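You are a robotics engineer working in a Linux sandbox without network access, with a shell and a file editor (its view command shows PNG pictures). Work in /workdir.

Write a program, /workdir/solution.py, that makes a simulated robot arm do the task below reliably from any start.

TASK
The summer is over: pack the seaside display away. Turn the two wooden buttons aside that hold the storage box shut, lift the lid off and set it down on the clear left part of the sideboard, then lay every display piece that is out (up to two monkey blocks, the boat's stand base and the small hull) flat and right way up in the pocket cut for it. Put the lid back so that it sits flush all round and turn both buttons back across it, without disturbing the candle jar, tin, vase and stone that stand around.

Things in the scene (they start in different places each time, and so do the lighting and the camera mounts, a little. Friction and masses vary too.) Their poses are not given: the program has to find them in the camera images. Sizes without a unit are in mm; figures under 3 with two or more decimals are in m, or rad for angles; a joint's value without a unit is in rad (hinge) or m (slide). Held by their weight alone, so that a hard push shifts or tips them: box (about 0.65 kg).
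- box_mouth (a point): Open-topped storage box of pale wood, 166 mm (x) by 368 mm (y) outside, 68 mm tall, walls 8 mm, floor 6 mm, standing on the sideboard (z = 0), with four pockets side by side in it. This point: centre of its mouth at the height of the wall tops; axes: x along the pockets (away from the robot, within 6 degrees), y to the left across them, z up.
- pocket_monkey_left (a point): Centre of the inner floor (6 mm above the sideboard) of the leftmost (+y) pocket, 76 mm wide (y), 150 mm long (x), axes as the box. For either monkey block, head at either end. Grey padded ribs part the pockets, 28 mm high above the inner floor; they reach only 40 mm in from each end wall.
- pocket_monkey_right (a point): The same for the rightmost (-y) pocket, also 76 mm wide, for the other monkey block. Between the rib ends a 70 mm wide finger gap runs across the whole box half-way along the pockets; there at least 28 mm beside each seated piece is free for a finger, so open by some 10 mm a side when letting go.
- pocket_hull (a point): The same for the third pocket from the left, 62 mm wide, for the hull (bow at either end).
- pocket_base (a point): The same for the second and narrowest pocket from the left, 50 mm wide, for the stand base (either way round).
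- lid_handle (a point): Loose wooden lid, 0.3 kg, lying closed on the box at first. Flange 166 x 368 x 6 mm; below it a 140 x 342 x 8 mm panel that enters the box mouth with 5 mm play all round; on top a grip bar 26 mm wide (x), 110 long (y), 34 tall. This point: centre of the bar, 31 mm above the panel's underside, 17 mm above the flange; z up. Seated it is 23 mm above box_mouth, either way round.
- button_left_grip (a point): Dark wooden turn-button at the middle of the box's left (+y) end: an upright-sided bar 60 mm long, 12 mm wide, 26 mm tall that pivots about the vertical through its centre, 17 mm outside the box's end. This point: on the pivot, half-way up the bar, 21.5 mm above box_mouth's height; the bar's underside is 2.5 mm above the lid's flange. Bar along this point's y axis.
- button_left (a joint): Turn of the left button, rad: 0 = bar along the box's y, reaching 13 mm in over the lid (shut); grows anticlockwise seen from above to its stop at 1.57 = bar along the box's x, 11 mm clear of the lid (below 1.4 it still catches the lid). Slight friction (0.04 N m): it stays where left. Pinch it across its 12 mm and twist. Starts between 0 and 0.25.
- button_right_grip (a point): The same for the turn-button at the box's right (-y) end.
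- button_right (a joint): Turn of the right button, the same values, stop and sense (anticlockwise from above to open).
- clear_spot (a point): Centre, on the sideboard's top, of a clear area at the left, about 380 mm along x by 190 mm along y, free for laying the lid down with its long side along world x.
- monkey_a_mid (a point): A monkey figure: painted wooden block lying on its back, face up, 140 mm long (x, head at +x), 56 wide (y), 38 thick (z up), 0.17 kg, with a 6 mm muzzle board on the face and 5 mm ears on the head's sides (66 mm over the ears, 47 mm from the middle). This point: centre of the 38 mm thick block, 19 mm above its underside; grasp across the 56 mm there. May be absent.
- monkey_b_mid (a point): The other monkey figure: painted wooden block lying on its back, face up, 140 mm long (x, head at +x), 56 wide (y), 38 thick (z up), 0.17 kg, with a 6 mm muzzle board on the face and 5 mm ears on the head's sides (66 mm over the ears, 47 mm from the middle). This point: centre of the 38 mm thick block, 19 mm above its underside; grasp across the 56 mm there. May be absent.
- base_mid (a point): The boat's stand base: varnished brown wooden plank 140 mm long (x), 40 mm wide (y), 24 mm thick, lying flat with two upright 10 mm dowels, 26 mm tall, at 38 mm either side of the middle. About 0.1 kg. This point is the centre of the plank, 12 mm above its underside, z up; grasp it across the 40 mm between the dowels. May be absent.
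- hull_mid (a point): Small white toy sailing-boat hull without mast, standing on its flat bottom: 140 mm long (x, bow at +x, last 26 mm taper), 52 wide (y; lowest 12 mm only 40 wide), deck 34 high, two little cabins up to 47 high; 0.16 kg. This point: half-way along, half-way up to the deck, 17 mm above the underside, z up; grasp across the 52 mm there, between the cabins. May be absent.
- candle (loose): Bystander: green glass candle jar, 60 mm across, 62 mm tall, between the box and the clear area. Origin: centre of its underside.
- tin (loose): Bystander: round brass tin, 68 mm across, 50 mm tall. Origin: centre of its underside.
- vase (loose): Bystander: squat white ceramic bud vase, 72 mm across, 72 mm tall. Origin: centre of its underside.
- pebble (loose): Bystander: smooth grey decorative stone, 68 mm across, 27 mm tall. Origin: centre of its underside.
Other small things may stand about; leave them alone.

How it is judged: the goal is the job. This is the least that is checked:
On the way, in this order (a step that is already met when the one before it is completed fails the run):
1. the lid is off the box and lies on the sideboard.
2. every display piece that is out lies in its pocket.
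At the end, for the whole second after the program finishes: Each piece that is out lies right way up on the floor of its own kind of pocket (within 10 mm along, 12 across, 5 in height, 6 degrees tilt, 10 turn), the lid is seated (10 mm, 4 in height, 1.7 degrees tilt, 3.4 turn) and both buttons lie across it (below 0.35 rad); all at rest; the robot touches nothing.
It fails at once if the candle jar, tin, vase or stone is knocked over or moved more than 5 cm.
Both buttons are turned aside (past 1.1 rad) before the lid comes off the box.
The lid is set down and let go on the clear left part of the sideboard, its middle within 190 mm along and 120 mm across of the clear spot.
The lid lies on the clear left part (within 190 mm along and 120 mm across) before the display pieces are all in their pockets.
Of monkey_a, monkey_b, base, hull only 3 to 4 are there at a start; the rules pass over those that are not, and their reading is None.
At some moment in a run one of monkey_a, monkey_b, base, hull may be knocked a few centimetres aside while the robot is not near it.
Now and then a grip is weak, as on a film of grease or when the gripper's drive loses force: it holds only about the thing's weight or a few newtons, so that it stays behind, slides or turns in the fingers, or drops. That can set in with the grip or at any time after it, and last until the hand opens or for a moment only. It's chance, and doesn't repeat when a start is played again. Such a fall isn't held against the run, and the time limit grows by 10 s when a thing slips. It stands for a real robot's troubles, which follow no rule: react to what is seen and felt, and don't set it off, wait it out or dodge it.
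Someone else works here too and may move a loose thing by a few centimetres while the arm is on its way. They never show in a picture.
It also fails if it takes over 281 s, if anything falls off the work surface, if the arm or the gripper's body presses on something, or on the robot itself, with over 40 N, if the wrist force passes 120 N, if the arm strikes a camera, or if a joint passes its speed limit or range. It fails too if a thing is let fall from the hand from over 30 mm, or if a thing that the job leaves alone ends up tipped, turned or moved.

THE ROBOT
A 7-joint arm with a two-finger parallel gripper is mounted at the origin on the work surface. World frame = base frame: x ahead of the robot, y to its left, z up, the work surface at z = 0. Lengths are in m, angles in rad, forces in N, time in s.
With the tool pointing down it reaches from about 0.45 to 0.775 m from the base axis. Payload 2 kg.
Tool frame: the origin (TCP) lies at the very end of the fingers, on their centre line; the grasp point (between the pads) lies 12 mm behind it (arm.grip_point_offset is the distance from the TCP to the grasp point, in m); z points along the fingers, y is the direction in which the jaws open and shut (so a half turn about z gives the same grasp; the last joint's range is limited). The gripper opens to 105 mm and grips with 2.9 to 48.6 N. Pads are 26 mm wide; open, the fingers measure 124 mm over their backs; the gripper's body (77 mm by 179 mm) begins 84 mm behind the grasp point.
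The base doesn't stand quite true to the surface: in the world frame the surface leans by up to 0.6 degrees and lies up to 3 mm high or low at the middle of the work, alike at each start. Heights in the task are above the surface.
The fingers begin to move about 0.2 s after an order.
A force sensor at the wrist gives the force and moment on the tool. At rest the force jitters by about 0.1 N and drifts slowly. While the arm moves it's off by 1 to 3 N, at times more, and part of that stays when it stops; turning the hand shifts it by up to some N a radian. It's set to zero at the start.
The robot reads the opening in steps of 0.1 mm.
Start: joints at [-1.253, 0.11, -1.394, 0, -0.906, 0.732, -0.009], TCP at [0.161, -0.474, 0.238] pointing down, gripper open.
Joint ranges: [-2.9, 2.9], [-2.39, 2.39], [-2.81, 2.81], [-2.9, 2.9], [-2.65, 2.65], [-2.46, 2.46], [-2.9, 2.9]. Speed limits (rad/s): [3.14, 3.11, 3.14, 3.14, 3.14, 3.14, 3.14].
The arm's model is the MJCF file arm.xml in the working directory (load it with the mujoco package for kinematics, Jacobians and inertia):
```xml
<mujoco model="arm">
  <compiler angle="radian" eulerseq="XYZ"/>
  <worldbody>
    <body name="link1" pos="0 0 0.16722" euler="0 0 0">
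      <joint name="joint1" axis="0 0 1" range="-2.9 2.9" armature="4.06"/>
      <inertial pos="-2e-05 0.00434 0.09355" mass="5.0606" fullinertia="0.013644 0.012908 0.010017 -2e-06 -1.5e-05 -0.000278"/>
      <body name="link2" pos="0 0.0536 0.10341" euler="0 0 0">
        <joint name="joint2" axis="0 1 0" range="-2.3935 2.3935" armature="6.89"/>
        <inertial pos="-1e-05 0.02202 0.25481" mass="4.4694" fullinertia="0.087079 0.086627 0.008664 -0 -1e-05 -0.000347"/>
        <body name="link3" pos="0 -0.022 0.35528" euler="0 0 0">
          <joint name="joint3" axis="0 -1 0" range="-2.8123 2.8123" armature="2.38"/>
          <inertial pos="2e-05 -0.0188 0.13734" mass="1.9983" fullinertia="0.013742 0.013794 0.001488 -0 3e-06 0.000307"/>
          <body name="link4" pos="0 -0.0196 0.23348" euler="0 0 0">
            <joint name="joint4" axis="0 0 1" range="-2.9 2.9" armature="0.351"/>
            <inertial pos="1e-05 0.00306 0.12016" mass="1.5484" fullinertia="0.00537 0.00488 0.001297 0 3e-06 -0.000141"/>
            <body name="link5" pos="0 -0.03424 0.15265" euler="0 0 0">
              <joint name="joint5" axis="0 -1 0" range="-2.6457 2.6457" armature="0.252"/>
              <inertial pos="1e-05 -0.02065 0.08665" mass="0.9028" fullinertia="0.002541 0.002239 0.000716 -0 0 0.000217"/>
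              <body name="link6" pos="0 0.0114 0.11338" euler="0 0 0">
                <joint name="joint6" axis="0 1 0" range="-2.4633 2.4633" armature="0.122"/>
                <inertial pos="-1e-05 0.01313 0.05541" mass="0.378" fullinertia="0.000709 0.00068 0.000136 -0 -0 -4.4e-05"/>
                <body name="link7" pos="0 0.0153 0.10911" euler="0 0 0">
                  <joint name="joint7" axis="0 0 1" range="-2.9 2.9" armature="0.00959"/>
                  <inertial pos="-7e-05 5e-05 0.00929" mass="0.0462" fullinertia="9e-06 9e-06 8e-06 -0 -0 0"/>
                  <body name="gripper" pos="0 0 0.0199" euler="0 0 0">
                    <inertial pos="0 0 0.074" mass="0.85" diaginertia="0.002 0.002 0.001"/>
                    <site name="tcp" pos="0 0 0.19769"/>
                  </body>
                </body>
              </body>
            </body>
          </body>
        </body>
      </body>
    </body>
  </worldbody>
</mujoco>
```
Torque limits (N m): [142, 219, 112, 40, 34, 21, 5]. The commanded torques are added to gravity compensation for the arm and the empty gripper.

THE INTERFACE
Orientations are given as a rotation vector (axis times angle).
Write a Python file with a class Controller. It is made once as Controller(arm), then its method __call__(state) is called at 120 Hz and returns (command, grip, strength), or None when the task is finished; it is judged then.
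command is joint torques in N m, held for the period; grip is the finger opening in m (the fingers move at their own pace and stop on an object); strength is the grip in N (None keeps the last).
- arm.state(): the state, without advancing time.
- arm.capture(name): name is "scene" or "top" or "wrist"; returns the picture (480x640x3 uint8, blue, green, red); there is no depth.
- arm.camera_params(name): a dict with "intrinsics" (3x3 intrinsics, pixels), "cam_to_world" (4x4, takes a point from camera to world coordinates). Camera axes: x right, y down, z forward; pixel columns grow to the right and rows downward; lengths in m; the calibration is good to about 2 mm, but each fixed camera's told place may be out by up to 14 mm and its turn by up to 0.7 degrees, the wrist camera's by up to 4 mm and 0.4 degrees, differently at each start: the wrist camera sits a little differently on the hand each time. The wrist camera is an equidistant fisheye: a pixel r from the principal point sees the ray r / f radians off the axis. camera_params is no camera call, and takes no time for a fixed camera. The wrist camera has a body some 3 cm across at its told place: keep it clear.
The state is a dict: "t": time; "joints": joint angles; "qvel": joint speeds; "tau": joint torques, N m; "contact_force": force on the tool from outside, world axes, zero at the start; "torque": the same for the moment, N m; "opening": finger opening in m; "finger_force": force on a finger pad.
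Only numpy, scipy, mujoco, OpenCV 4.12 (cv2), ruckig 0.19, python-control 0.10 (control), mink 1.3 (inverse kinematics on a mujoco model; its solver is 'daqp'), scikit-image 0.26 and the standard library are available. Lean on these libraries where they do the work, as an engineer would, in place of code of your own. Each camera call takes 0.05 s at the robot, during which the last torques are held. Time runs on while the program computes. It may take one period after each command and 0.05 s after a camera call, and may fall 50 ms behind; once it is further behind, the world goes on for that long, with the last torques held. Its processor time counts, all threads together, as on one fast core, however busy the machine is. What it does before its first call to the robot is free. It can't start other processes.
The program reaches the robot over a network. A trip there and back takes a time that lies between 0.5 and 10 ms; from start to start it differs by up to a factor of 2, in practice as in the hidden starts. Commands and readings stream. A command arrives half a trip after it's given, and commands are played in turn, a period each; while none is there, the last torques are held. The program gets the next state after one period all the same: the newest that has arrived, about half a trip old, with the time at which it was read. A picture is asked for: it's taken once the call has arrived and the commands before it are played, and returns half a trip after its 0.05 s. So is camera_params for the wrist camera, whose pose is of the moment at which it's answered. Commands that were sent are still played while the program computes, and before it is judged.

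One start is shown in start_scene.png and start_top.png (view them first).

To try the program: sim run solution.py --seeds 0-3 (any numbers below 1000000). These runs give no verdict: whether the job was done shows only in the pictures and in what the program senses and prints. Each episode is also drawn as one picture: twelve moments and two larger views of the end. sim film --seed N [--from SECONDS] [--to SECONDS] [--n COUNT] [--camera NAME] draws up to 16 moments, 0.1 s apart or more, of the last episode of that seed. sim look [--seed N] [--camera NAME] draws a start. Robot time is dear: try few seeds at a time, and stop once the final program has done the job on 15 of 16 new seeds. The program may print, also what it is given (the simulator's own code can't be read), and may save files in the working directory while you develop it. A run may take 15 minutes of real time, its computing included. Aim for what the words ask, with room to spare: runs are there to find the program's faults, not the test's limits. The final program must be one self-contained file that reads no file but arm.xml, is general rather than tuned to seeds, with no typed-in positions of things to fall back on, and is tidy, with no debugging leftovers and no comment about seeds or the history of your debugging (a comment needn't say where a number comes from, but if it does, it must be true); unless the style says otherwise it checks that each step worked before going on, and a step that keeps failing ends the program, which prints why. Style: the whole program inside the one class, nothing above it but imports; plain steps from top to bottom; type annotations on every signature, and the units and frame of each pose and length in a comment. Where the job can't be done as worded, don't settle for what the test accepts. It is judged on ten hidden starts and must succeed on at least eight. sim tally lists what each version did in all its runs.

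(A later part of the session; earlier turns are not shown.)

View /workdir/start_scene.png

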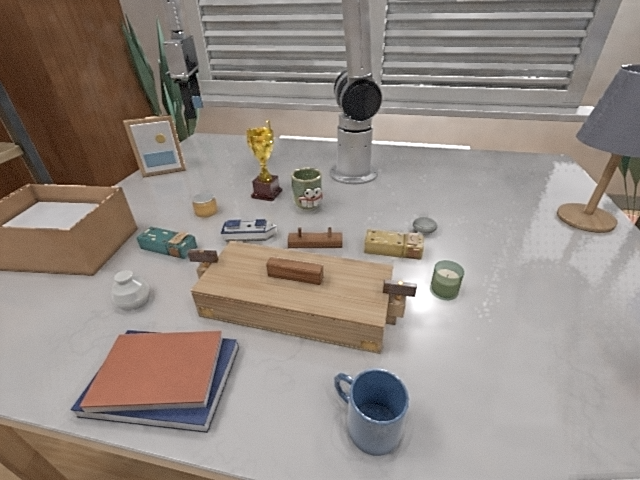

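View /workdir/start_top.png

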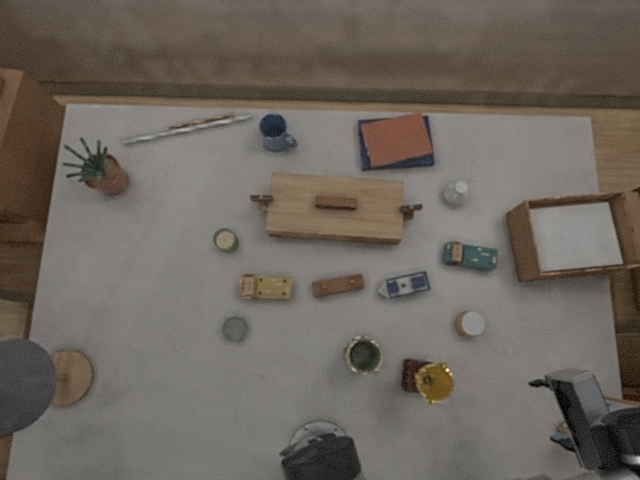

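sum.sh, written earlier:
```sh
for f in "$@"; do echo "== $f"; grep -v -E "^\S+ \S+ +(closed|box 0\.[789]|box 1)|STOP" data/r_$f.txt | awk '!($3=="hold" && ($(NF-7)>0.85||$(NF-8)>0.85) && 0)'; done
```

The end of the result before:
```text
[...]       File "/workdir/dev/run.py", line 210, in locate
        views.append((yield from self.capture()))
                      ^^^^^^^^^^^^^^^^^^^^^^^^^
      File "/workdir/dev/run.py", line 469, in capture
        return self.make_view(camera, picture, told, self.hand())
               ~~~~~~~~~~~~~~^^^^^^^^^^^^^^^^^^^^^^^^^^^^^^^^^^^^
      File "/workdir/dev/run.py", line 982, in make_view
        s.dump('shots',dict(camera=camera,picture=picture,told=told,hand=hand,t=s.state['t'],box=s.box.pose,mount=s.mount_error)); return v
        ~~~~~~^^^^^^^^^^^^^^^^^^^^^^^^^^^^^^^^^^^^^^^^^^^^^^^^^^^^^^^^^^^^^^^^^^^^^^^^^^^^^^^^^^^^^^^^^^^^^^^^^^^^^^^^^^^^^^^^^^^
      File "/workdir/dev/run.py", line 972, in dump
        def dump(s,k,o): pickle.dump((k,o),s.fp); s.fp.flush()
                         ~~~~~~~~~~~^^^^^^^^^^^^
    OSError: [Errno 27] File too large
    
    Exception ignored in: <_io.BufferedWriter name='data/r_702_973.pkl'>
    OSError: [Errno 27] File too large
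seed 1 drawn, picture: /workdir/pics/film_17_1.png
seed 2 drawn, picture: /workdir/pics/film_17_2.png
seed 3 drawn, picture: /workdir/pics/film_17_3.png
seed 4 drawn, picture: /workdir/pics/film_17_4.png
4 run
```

```bash
cd /workdir; wc -l solution.py; grep -n "    def " solution.py | awk '{print $3}' | cut -d'(' -f1 | sort | uniq -d; sh dev/sum.sh 981_084 702_973
```

View /workdir/pics/film_17_2.png

```text
960 solution.py
== 981_084
9.2 #4 calibration 0.61 0.89 [-0.2 0.1 1.0|0.2 0.1 0.0] [641.9 -40.9 -1.7|0.9 0.0 -0.1] [644.3 -49.8 0.0|1.1 0.0 0.0]
9.2 #4 clear 0.44 0.45 0.0550
9.2 #4 teal monkey 0.85 0.96 [433.6 160.6 -2.1|93.1 0.1 0.0]
9.2 #4 yellow monkey 0.95 0.95 [441.1 -21.4 -1.6|94.6 0.1 0.0]
9.2 #4 base 0.68 1.00 [438.2 -225.0 -1.1|107.7 0.1 0.1]
9.2 #4 hull 0.73 0.76 [543.3 -404.6 -0.7|91.4 0.1 0.0]
10.8 #5 button right 0.92 [0.2 0.0 0.0|2.0 0.0 0.0]
16.5 #6 button right 1.00 [0.2 0.1 0.0|87.5 0.0 0.0]
18.8 #7 button left 0.94 [-0.4 -0.1 0.0|10.5 0.0 0.0]
24.3 #8 button left 0.97 [-0.3 0.1 0.0|86.8 0.0 0.0]
25.6 #9 track lid 0.94 0.94 [0.2 0.4 60.0|90.0 0.0 0.0]
26.6 #10   flat 0.95 0.96 [0.3 0.4 60.0|90.0 0.0 0.0] [0.3 0.4 60.0|90.0 -0.0 0.2]
28.4 #11 pick lid 0.98 [0.0 0.1 0.0|-0.0 0.0 0.0]
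31.5 #12 hold lid 0.96 [0.1 0.2 0.1|-0.0 0.0 -0.0] 0.0259 35.00
33.7 #13 hold lid 0.95 [0.1 0.2 0.1|-0.0 -0.0 0.1] 0.0259 35.00
36.8 #13 down -0.0002
39.8 #14 track lid 1.00 0.91 [-194.1 494.6 0.0|179.0 0.0 0.0]
40.7 #15   flat 0.91 0.91 [-194.2 494.6 -0.0|179.0 0.0 0.0] [-194.0 494.7 -0.2|179.1 -0.2 0.4]
43.6 #16 track teal monkey 0.49 0.52 [-216.9 201.2 0.0|92.3 0.0 0.0]
43.6 #16 search teal monkey 0.86 0.99 [-217.9 226.0 0.0|92.3 0.0 0.0]
45.0 #17   flat 0.94 0.95 [-218.0 226.0 0.0|92.2 0.0 0.0] [-217.3 226.2 1.0|92.2 -0.2 -0.9]
46.5 #18 pick teal monkey 1.00 [-0.0 -0.0 -0.0|0.0 0.0 0.0]
49.7 #19 hold teal monkey 1.00 [-0.3 0.1 0.9|-0.1 0.4 -0.0] 0.0558 35.00
51.4 #20 hold teal monkey 1.00 [0.1 0.1 1.3|-0.1 -0.2 -0.0] 0.0558 35.00
52.5 #21 hold teal monkey 1.00 [-0.3 -0.0 2.1|0.1 -0.1 0.0] 0.0558 35.00
52.5 #21   box 0.52 [0.2 0.3 0.0|0.0 0.0 0.0]
58.7 #21 down 0.0000
63.5 #23 track teal monkey 0.80 1.00 [-218.0 226.2 0.0|-87.9 0.0 0.0]
64.4 #24   flat 0.92 0.92 [-218.1 226.3 -0.0|-87.8 0.0 0.0] [-217.8 226.0 1.1|-87.8 -0.3 0.3]
66.0 #25 pick teal monkey 1.00 [0.1 0.0 0.0|-0.0 0.0 -0.0]
69.1 #26 hold teal monkey 1.00 [-0.0 0.2 0.9|-0.1 0.1 -0.0] 0.0558 35.00
71.0 #27 hold teal monkey 1.00 [0.2 0.2 1.2|-0.1 -0.3 -0.0] 0.0558 35.00
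72.0 #28 hold teal monkey 1.00 [-0.3 0.0 2.1|0.1 -0.1 -0.0] 0.0558 35.00
72.0 #28   box 0.54 [0.1 0.1 0.0|0.0 0.0 -0.0]
78.1 #28 down -0.0000
82.9 #30 track teal monkey 0.81 1.00 [-218.2 226.5 -0.0|-88.0 0.0 0.0]
83.8 #31   flat 0.92 0.92 [-218.3 226.4 -0.0|-87.9 0.0 0.0] [-218.1 226.3 1.1|-88.0 -0.1 0.1]
85.4 #32 pick teal monkey 1.00 [0.1 0.0 -0.0|-0.0 0.0 0.0]
88.6 #33 hold teal monkey 1.00 [-0.1 0.2 0.9|-0.1 0.1 -0.0] 0.0558 35.00
90.4 #34 hold teal monkey 1.00 [0.1 0.1 1.2|-0.1 -0.2 -0.0] 0.0558 35.00
91.5 #35 hold teal monkey 1.00 [-0.3 -0.0 2.0|-0.0 -0.1 -0.0] 0.0558 35.00
91.5 #35   box 0.55 [0.1 0.1 0.0|0.0 0.0 -0.0]
93.9 #35 down -0.0002
96.0 #36 track teal monkey 0.84 1.00 [-0.3 117.0 6.0|179.9 0.0 0.0]
97.0 #37   flat 0.94 0.95 [-0.2 117.4 6.0|-179.8 0.0 0.0] [-0.5 116.5 8.0|-179.9 -0.3 1.1]
98.8 #38 track yellow monkey 0.89 1.00 [-201.5 22.7 0.0|94.5 0.0 0.0]
99.7 #39   flat 0.89 0.87 [-201.7 22.8 -0.0|94.5 0.0 0.0] [-204.2 22.5 1.5|94.7 0.3 4.4]
101.3 #40 pick yellow monkey 1.00 [0.1 -0.0 -0.0|0.1 0.0 0.0]
104.5 #41 hold yellow monkey 1.00 [-0.3 0.1 1.7|-0.2 0.5 -0.0] 0.0558 35.00
106.2 #42 hold yellow monkey 0.97 [-0.3 0.2 1.0|-0.1 0.9 -0.0] 0.0558 35.00
107.3 #43 hold yellow monkey 1.00 [-0.5 0.2 3.0|-0.0 0.2 -0.0] 0.0558 35.00
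109.7 #43 down 0.0028
111.8 #44 track yellow monkey 0.87 1.00 [-0.6 -116.7 6.0|-180.0 0.0 0.0]
112.7 #45   flat 0.97 0.98 [-0.4 -117.0 6.0|-180.0 0.0 0.0] [-0.3 -116.6 7.1|-179.9 0.3 -0.4]
114.3 #46 track base 0.87 1.00 [-205.6 -179.8 -0.0|106.5 0.0 0.0]
115.2 #47   flat 1.00 1.00 [-205.7 -179.8 -0.0|106.4 0.0 0.0] [-206.5 -180.1 -0.5|106.4 0.1 2.2]
116.9 #48 pick base 1.00 [-0.0 -0.0 0.0|0.0 0.0 0.0]
120.1 #49 hold base 1.00 [0.0 0.1 -0.8|-0.1 -0.3 -0.0] 0.0398 35.00
121.7 #50 hold base 1.00 [0.0 0.2 -0.7|0.0 -0.3 -0.0] 0.0398 35.00
122.8 #51 hold base 1.00 [-0.3 0.1 0.3|-0.1 -0.3 0.0] 0.0398 35.00
122.8 #51   box 0.69 [0.0 -0.0 0.0|0.0 0.0 0.0]
125.2 #51 down -0.0006
127.3 #52 track base 0.85 0.98 [-0.1 39.7 6.0|-180.0 0.0 0.0]
128.2 #53   flat 0.87 0.90 [0.1 39.9 6.0|180.0 0.0 0.0] [-0.1 40.9 5.3|-179.9 -1.3 -2.6]
130.1 #54 track hull -0.15 0.0601 [-91.8 -355.9 -0.0|92.8 0.0 0.0]
130.1 #54 search hull 0.75 1.00 [-132.5 -292.1 -0.0|93.8 0.0 0.0]
131.3 #55 track hull 0.99 1.00 [-132.4 -292.1 -0.0|93.6 0.0 0.0]
132.3 #56   flat 0.95 0.96 [-132.7 -292.1 0.0|93.7 0.0 0.0] [-132.9 -291.7 2.0|93.6 -0.4 0.5]
133.9 #57 pick hull 0.90 [-0.1 -0.0 0.0|0.1 0.0 0.0]
137.0 #58 hold hull 0.87 [-0.0 0.1 2.1|-0.1 -0.0 -0.0] 0.0518 35.00
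139.1 #59 hold hull 0.88 [0.0 0.2 2.7|-0.1 -0.2 -0.0] 0.0518 35.00
140.2 #60 hold hull 0.84 [-0.5 0.1 2.7|-0.1 0.4 -0.0] 0.0518 35.00
142.6 #60 down -0.0005
144.8 #61 track hull 0.98 1.00 [0.1 -33.8 6.0|180.0 0.0 0.0]
145.7 #62   flat 0.99 0.99 [0.3 -34.2 6.0|-179.9 0.0 0.0] [0.0 -33.1 7.8|-180.0 -0.4 -1.5]
146.6 #63 inspect teal monkey 0.93 [0.0 117.8 6.0|-179.9 0.0 0.0]
146.6 #63 inspect yellow monkey 0.96 [-0.4 -117.4 6.0|-179.8 0.0 -0.0]
146.6 #63 inspect base 0.99 [-0.2 40.0 6.0|179.9 0.0 0.0]
146.6 #63 inspect hull 1.00 [0.2 -34.2 6.0|-180.0 0.0 0.0]
148.6 #64 track lid 1.00 0.92 [-194.2 494.4 0.0|179.1 0.0 0.0]
149.5 #65   flat 0.90 0.90 [-194.3 494.5 0.0|179.1 0.0 0.0] [-194.0 494.5 -0.3|179.1 -0.2 0.3]
151.9 #66 pick lid 0.90 [0.0 0.1 -0.0|-0.0 0.0 -0.0]
== 702_973
9.2 #4 calibration 0.61 0.84 [0.6 1.8 -3.0|0.3 -0.0 0.0] [658.9 -24.4 -2.2|-4.8 0.1 -0.2] [646.0 -23.9 0.0|-5.2 0.0 0.0]
9.2 #4 clear 0.45 0.44 0.0550
9.2 #4 teal monkey 0.77 0.98 [551.8 -402.7 -0.5|100.4 0.2 0.2]
9.2 #4 yellow monkey 0.87 0.94 [449.0 -32.6 -1.7|105.1 0.2 0.2]
9.2 #4 base 0.09 0.50 [537.3 -549.5 0.2|-173.2 -0.2 0.2]
9.2 #4 hull 0.86 0.81 [448.8 158.5 -2.5|89.7 0.2 0.1]
10.9 #5 button right 0.89 [0.2 -0.1 0.0|7.4 0.0 0.0]
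16.5 #6 button right 0.88 [0.5 -0.0 0.0|87.9 0.0 0.0]
18.8 #7 button left 0.90 [-0.3 -0.2 0.0|12.1 0.0 0.0]
24.3 #8 button left 0.98 [-0.2 -0.1 0.0|87.7 0.0 0.0]
25.6 #9 track lid 0.94 0.89 [-0.1 0.6 60.0|90.0 0.0 0.0]
26.5 #10   flat 0.91 0.91 [-0.1 0.6 60.0|90.0 0.0 0.0] [-0.1 0.6 60.1|90.0 -0.0 0.2]
28.3 #11 pick lid 0.96 [-0.0 0.0 0.0|-0.0 0.0 0.0]
31.3 #12 hold lid 0.97 [0.3 0.3 0.1|-0.1 -0.1 -0.2] 0.0259 35.00
33.5 #13 hold lid 0.94 [0.3 0.2 0.4|-0.0 -0.2 -0.0] 0.0259 35.00
36.6 #13 down 0.0001
39.5 #14 track lid 1.00 0.90 [-246.7 445.8 -0.0|-175.3 0.0 0.0]
40.5 #15   flat 0.91 0.91 [-246.8 445.8 0.0|-175.3 0.0 0.0] [-246.6 445.8 0.1|-175.2 -0.2 -0.1]
43.3 #16 track teal monkey 0.84 0.99 [-76.7 -389.5 0.0|105.4 0.0 0.0]
44.2 #17   flat 0.93 0.94 [-76.7 -389.5 0.0|105.3 0.0 0.0] [-76.1 -389.6 0.3|105.3 0.5 -1.0]
45.9 #18 pick teal monkey 1.00 [-0.0 0.0 0.0|-0.0 0.0 0.0]
49.1 #19 hold teal monkey 1.00 [-0.3 0.3 0.5|0.0 0.3 -0.0] 0.0558 35.00
51.3 #20 hold teal monkey 1.00 [0.0 0.3 1.1|-0.0 -0.1 -0.0] 0.0558 35.00
52.4 #21 hold teal monkey 0.99 [-0.2 0.3 0.9|-0.0 -0.2 -0.0] 0.0558 35.00
52.4 #21   box 0.69 [0.0 -0.0 0.0|-0.1 0.0 0.0]
54.9 #21 down 0.0001
57.0 #22 track teal monkey 0.84 1.00 [-0.2 -116.9 6.0|-179.9 0.0 0.0]
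57.9 #23   flat 0.93 0.94 [-0.1 -117.3 6.0|179.9 0.0 0.0] [0.2 -116.4 8.0|180.0 0.5 -1.4]
59.5 #24 track yellow monkey 0.82 0.98 [-212.4 -26.3 0.0|110.5 0.0 0.0]
60.5 #25   flat 0.92 0.93 [-212.5 -26.3 -0.0|110.5 0.0 0.0] [-212.0 -26.2 1.5|110.6 0.4 -0.8]
62.1 #26 pick yellow monkey 1.00 [-0.1 0.0 -0.0|0.0 0.0 0.0]
65.3 #27 hold yellow monkey 1.00 [-0.3 0.4 1.6|-0.0 0.2 -0.0] 0.0558 35.00
66.8 #28 hold yellow monkey 1.00 [-0.4 0.2 0.8|-0.2 0.5 -0.0] 0.0558 35.00
67.9 #29 hold yellow monkey 1.00 [-0.6 0.3 2.7|-0.1 0.2 -0.0] 0.0558 35.00
67.9 #29   box 0.48 [0.3 0.0 -0.0|0.0 0.0 -0.0]
73.7 #29 down -0.0000
77.9 #31 track yellow monkey 0.83 0.98 [-212.7 -26.6 -0.0|110.6 0.0 0.0]
78.8 #32   flat 0.88 0.88 [-212.7 -26.5 0.0|110.6 0.0 0.0] [-212.6 -26.6 1.1|110.7 0.4 0.0]
80.5 #33 pick yellow monkey 1.00 [0.0 -0.0 0.0|0.0 0.0 -0.0]
83.6 #34 hold yellow monkey 1.00 [-0.3 0.4 1.5|0.0 0.2 -0.0] 0.0558 35.00
85.2 #35 hold yellow monkey 0.99 [-0.1 0.1 1.2|-0.3 0.1 -0.0] 0.0558 35.00
86.3 #36 hold yellow monkey 1.00 [-0.6 0.3 2.6|-0.0 0.3 -0.0] 0.0558 35.00
86.3 #36   box 0.47 [0.3 0.0 0.0|0.0 0.0 -0.0]
92.1 #36 down -0.0000
96.3 #38 track yellow monkey 0.83 0.98 [-212.9 -26.5 -0.0|110.7 0.0 0.0]
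97.2 #39   flat 0.88 0.88 [-213.0 -26.6 0.0|110.7 0.0 0.0] [-212.9 -26.6 1.0|110.8 0.3 0.2]
98.9 #40 pick yellow monkey 1.00 [-0.0 -0.0 -0.0|-0.0 0.0 0.0]
102.0 #41 hold yellow monkey 1.00 [-0.5 0.4 1.5|-0.1 0.3 -0.0] 0.0558 35.00
103.5 #42 hold yellow monkey 1.00 [-0.5 0.3 1.1|-0.1 0.2 -0.0] 0.0558 35.00
104.7 #43 hold yellow monkey 1.00 [-0.8 0.4 2.7|0.1 0.3 -0.0] 0.0558 35.00
104.7 #43   box 0.46 [0.3 -0.0 0.0|0.0 0.0 -0.0]
110.4 #43 down -0.0000
114.7 #45 track yellow monkey 0.82 0.98 [-213.1 -26.8 -0.0|110.9 0.0 0.0]
115.6 #46   flat 0.89 0.89 [-213.2 -26.9 0.0|110.8 0.0 0.0] [-213.0 -26.7 1.2|110.8 -0.0 -0.1]
117.3 #47 pick yellow monkey 1.00 [-0.0 0.0 -0.0|0.0 0.0 0.0]
120.4 #48 hold yellow monkey 1.00 [-0.3 0.4 1.6|-0.0 0.2 -0.0] 0.0558 35.00
121.9 #49 hold yellow monkey 1.00 [-0.5 0.2 0.9|-0.2 0.6 -0.0] 0.0558 35.00
123.0 #50 hold yellow monkey 1.00 [-0.5 0.3 2.7|-0.0 0.2 -0.0] 0.0558 35.00
123.0 #50   box 0.46 [0.3 -0.0 0.0|0.0 0.0 -0.0]
128.9 #50 down -0.0000
133.1 #52 track yellow monkey 0.84 0.98 [-213.4 -27.0 0.0|110.9 0.0 0.0]
134.0 #53   flat 0.87 0.88 [-213.4 -27.0 -0.0|110.9 0.0 0.0] [-213.2 -27.1 1.0|111.0 0.4 -0.2]
135.7 #54 pick yellow monkey 1.00 [-0.0 -0.0 0.0|0.0 0.0 0.0]
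138.8 #55 hold yellow monkey 1.00 [-0.3 0.4 1.4|-0.0 0.3 -0.0] 0.0558 35.00
140.4 #56 hold yellow monkey 1.00 [-0.1 0.1 1.1|-0.3 0.2 -0.0] 0.0558 35.00
141.5 #57 hold yellow monkey 1.00 [-0.6 0.3 2.7|-0.1 0.3 -0.0] 0.0558 35.00
141.5 #57   box 0.48 [0.3 -0.0 0.0|0.1 0.0 0.0]
147.2 #57 down -0.0000
151.6 #59 track yellow monkey 0.83 0.98 [-213.6 -27.2 -0.0|111.1 0.0 0.0]
152.5 #60   flat 0.88 0.88 [-213.7 -27.2 0.0|111.0 0.0 0.0] [-213.5 -27.3 1.0|111.1 0.5 -0.0]
154.1 #61 pick yellow monkey 1.00 [-0.0 -0.0 -0.0|0.0 0.0 0.0]
157.3 #62 hold yellow monkey 1.00 [-0.4 0.4 1.5|-0.0 0.3 -0.0] 0.0558 35.00
158.8 #63 hold yellow monkey 1.00 [-0.4 0.2 0.8|-0.1 0.6 -0.0] 0.0558 35.00
159.9 #64 hold yellow monkey 1.00 [-0.6 0.3 2.6|-0.1 0.3 -0.0] 0.0558 35.00
159.9 #64   box 0.46 [0.3 -0.0 -0.0|0.0 0.0 -0.0]
165.7 #64 down -0.0000
169.9 #66 track yellow monkey 0.82 0.98 [-213.9 -27.3 -0.0|111.2 0.0 0.0]
```

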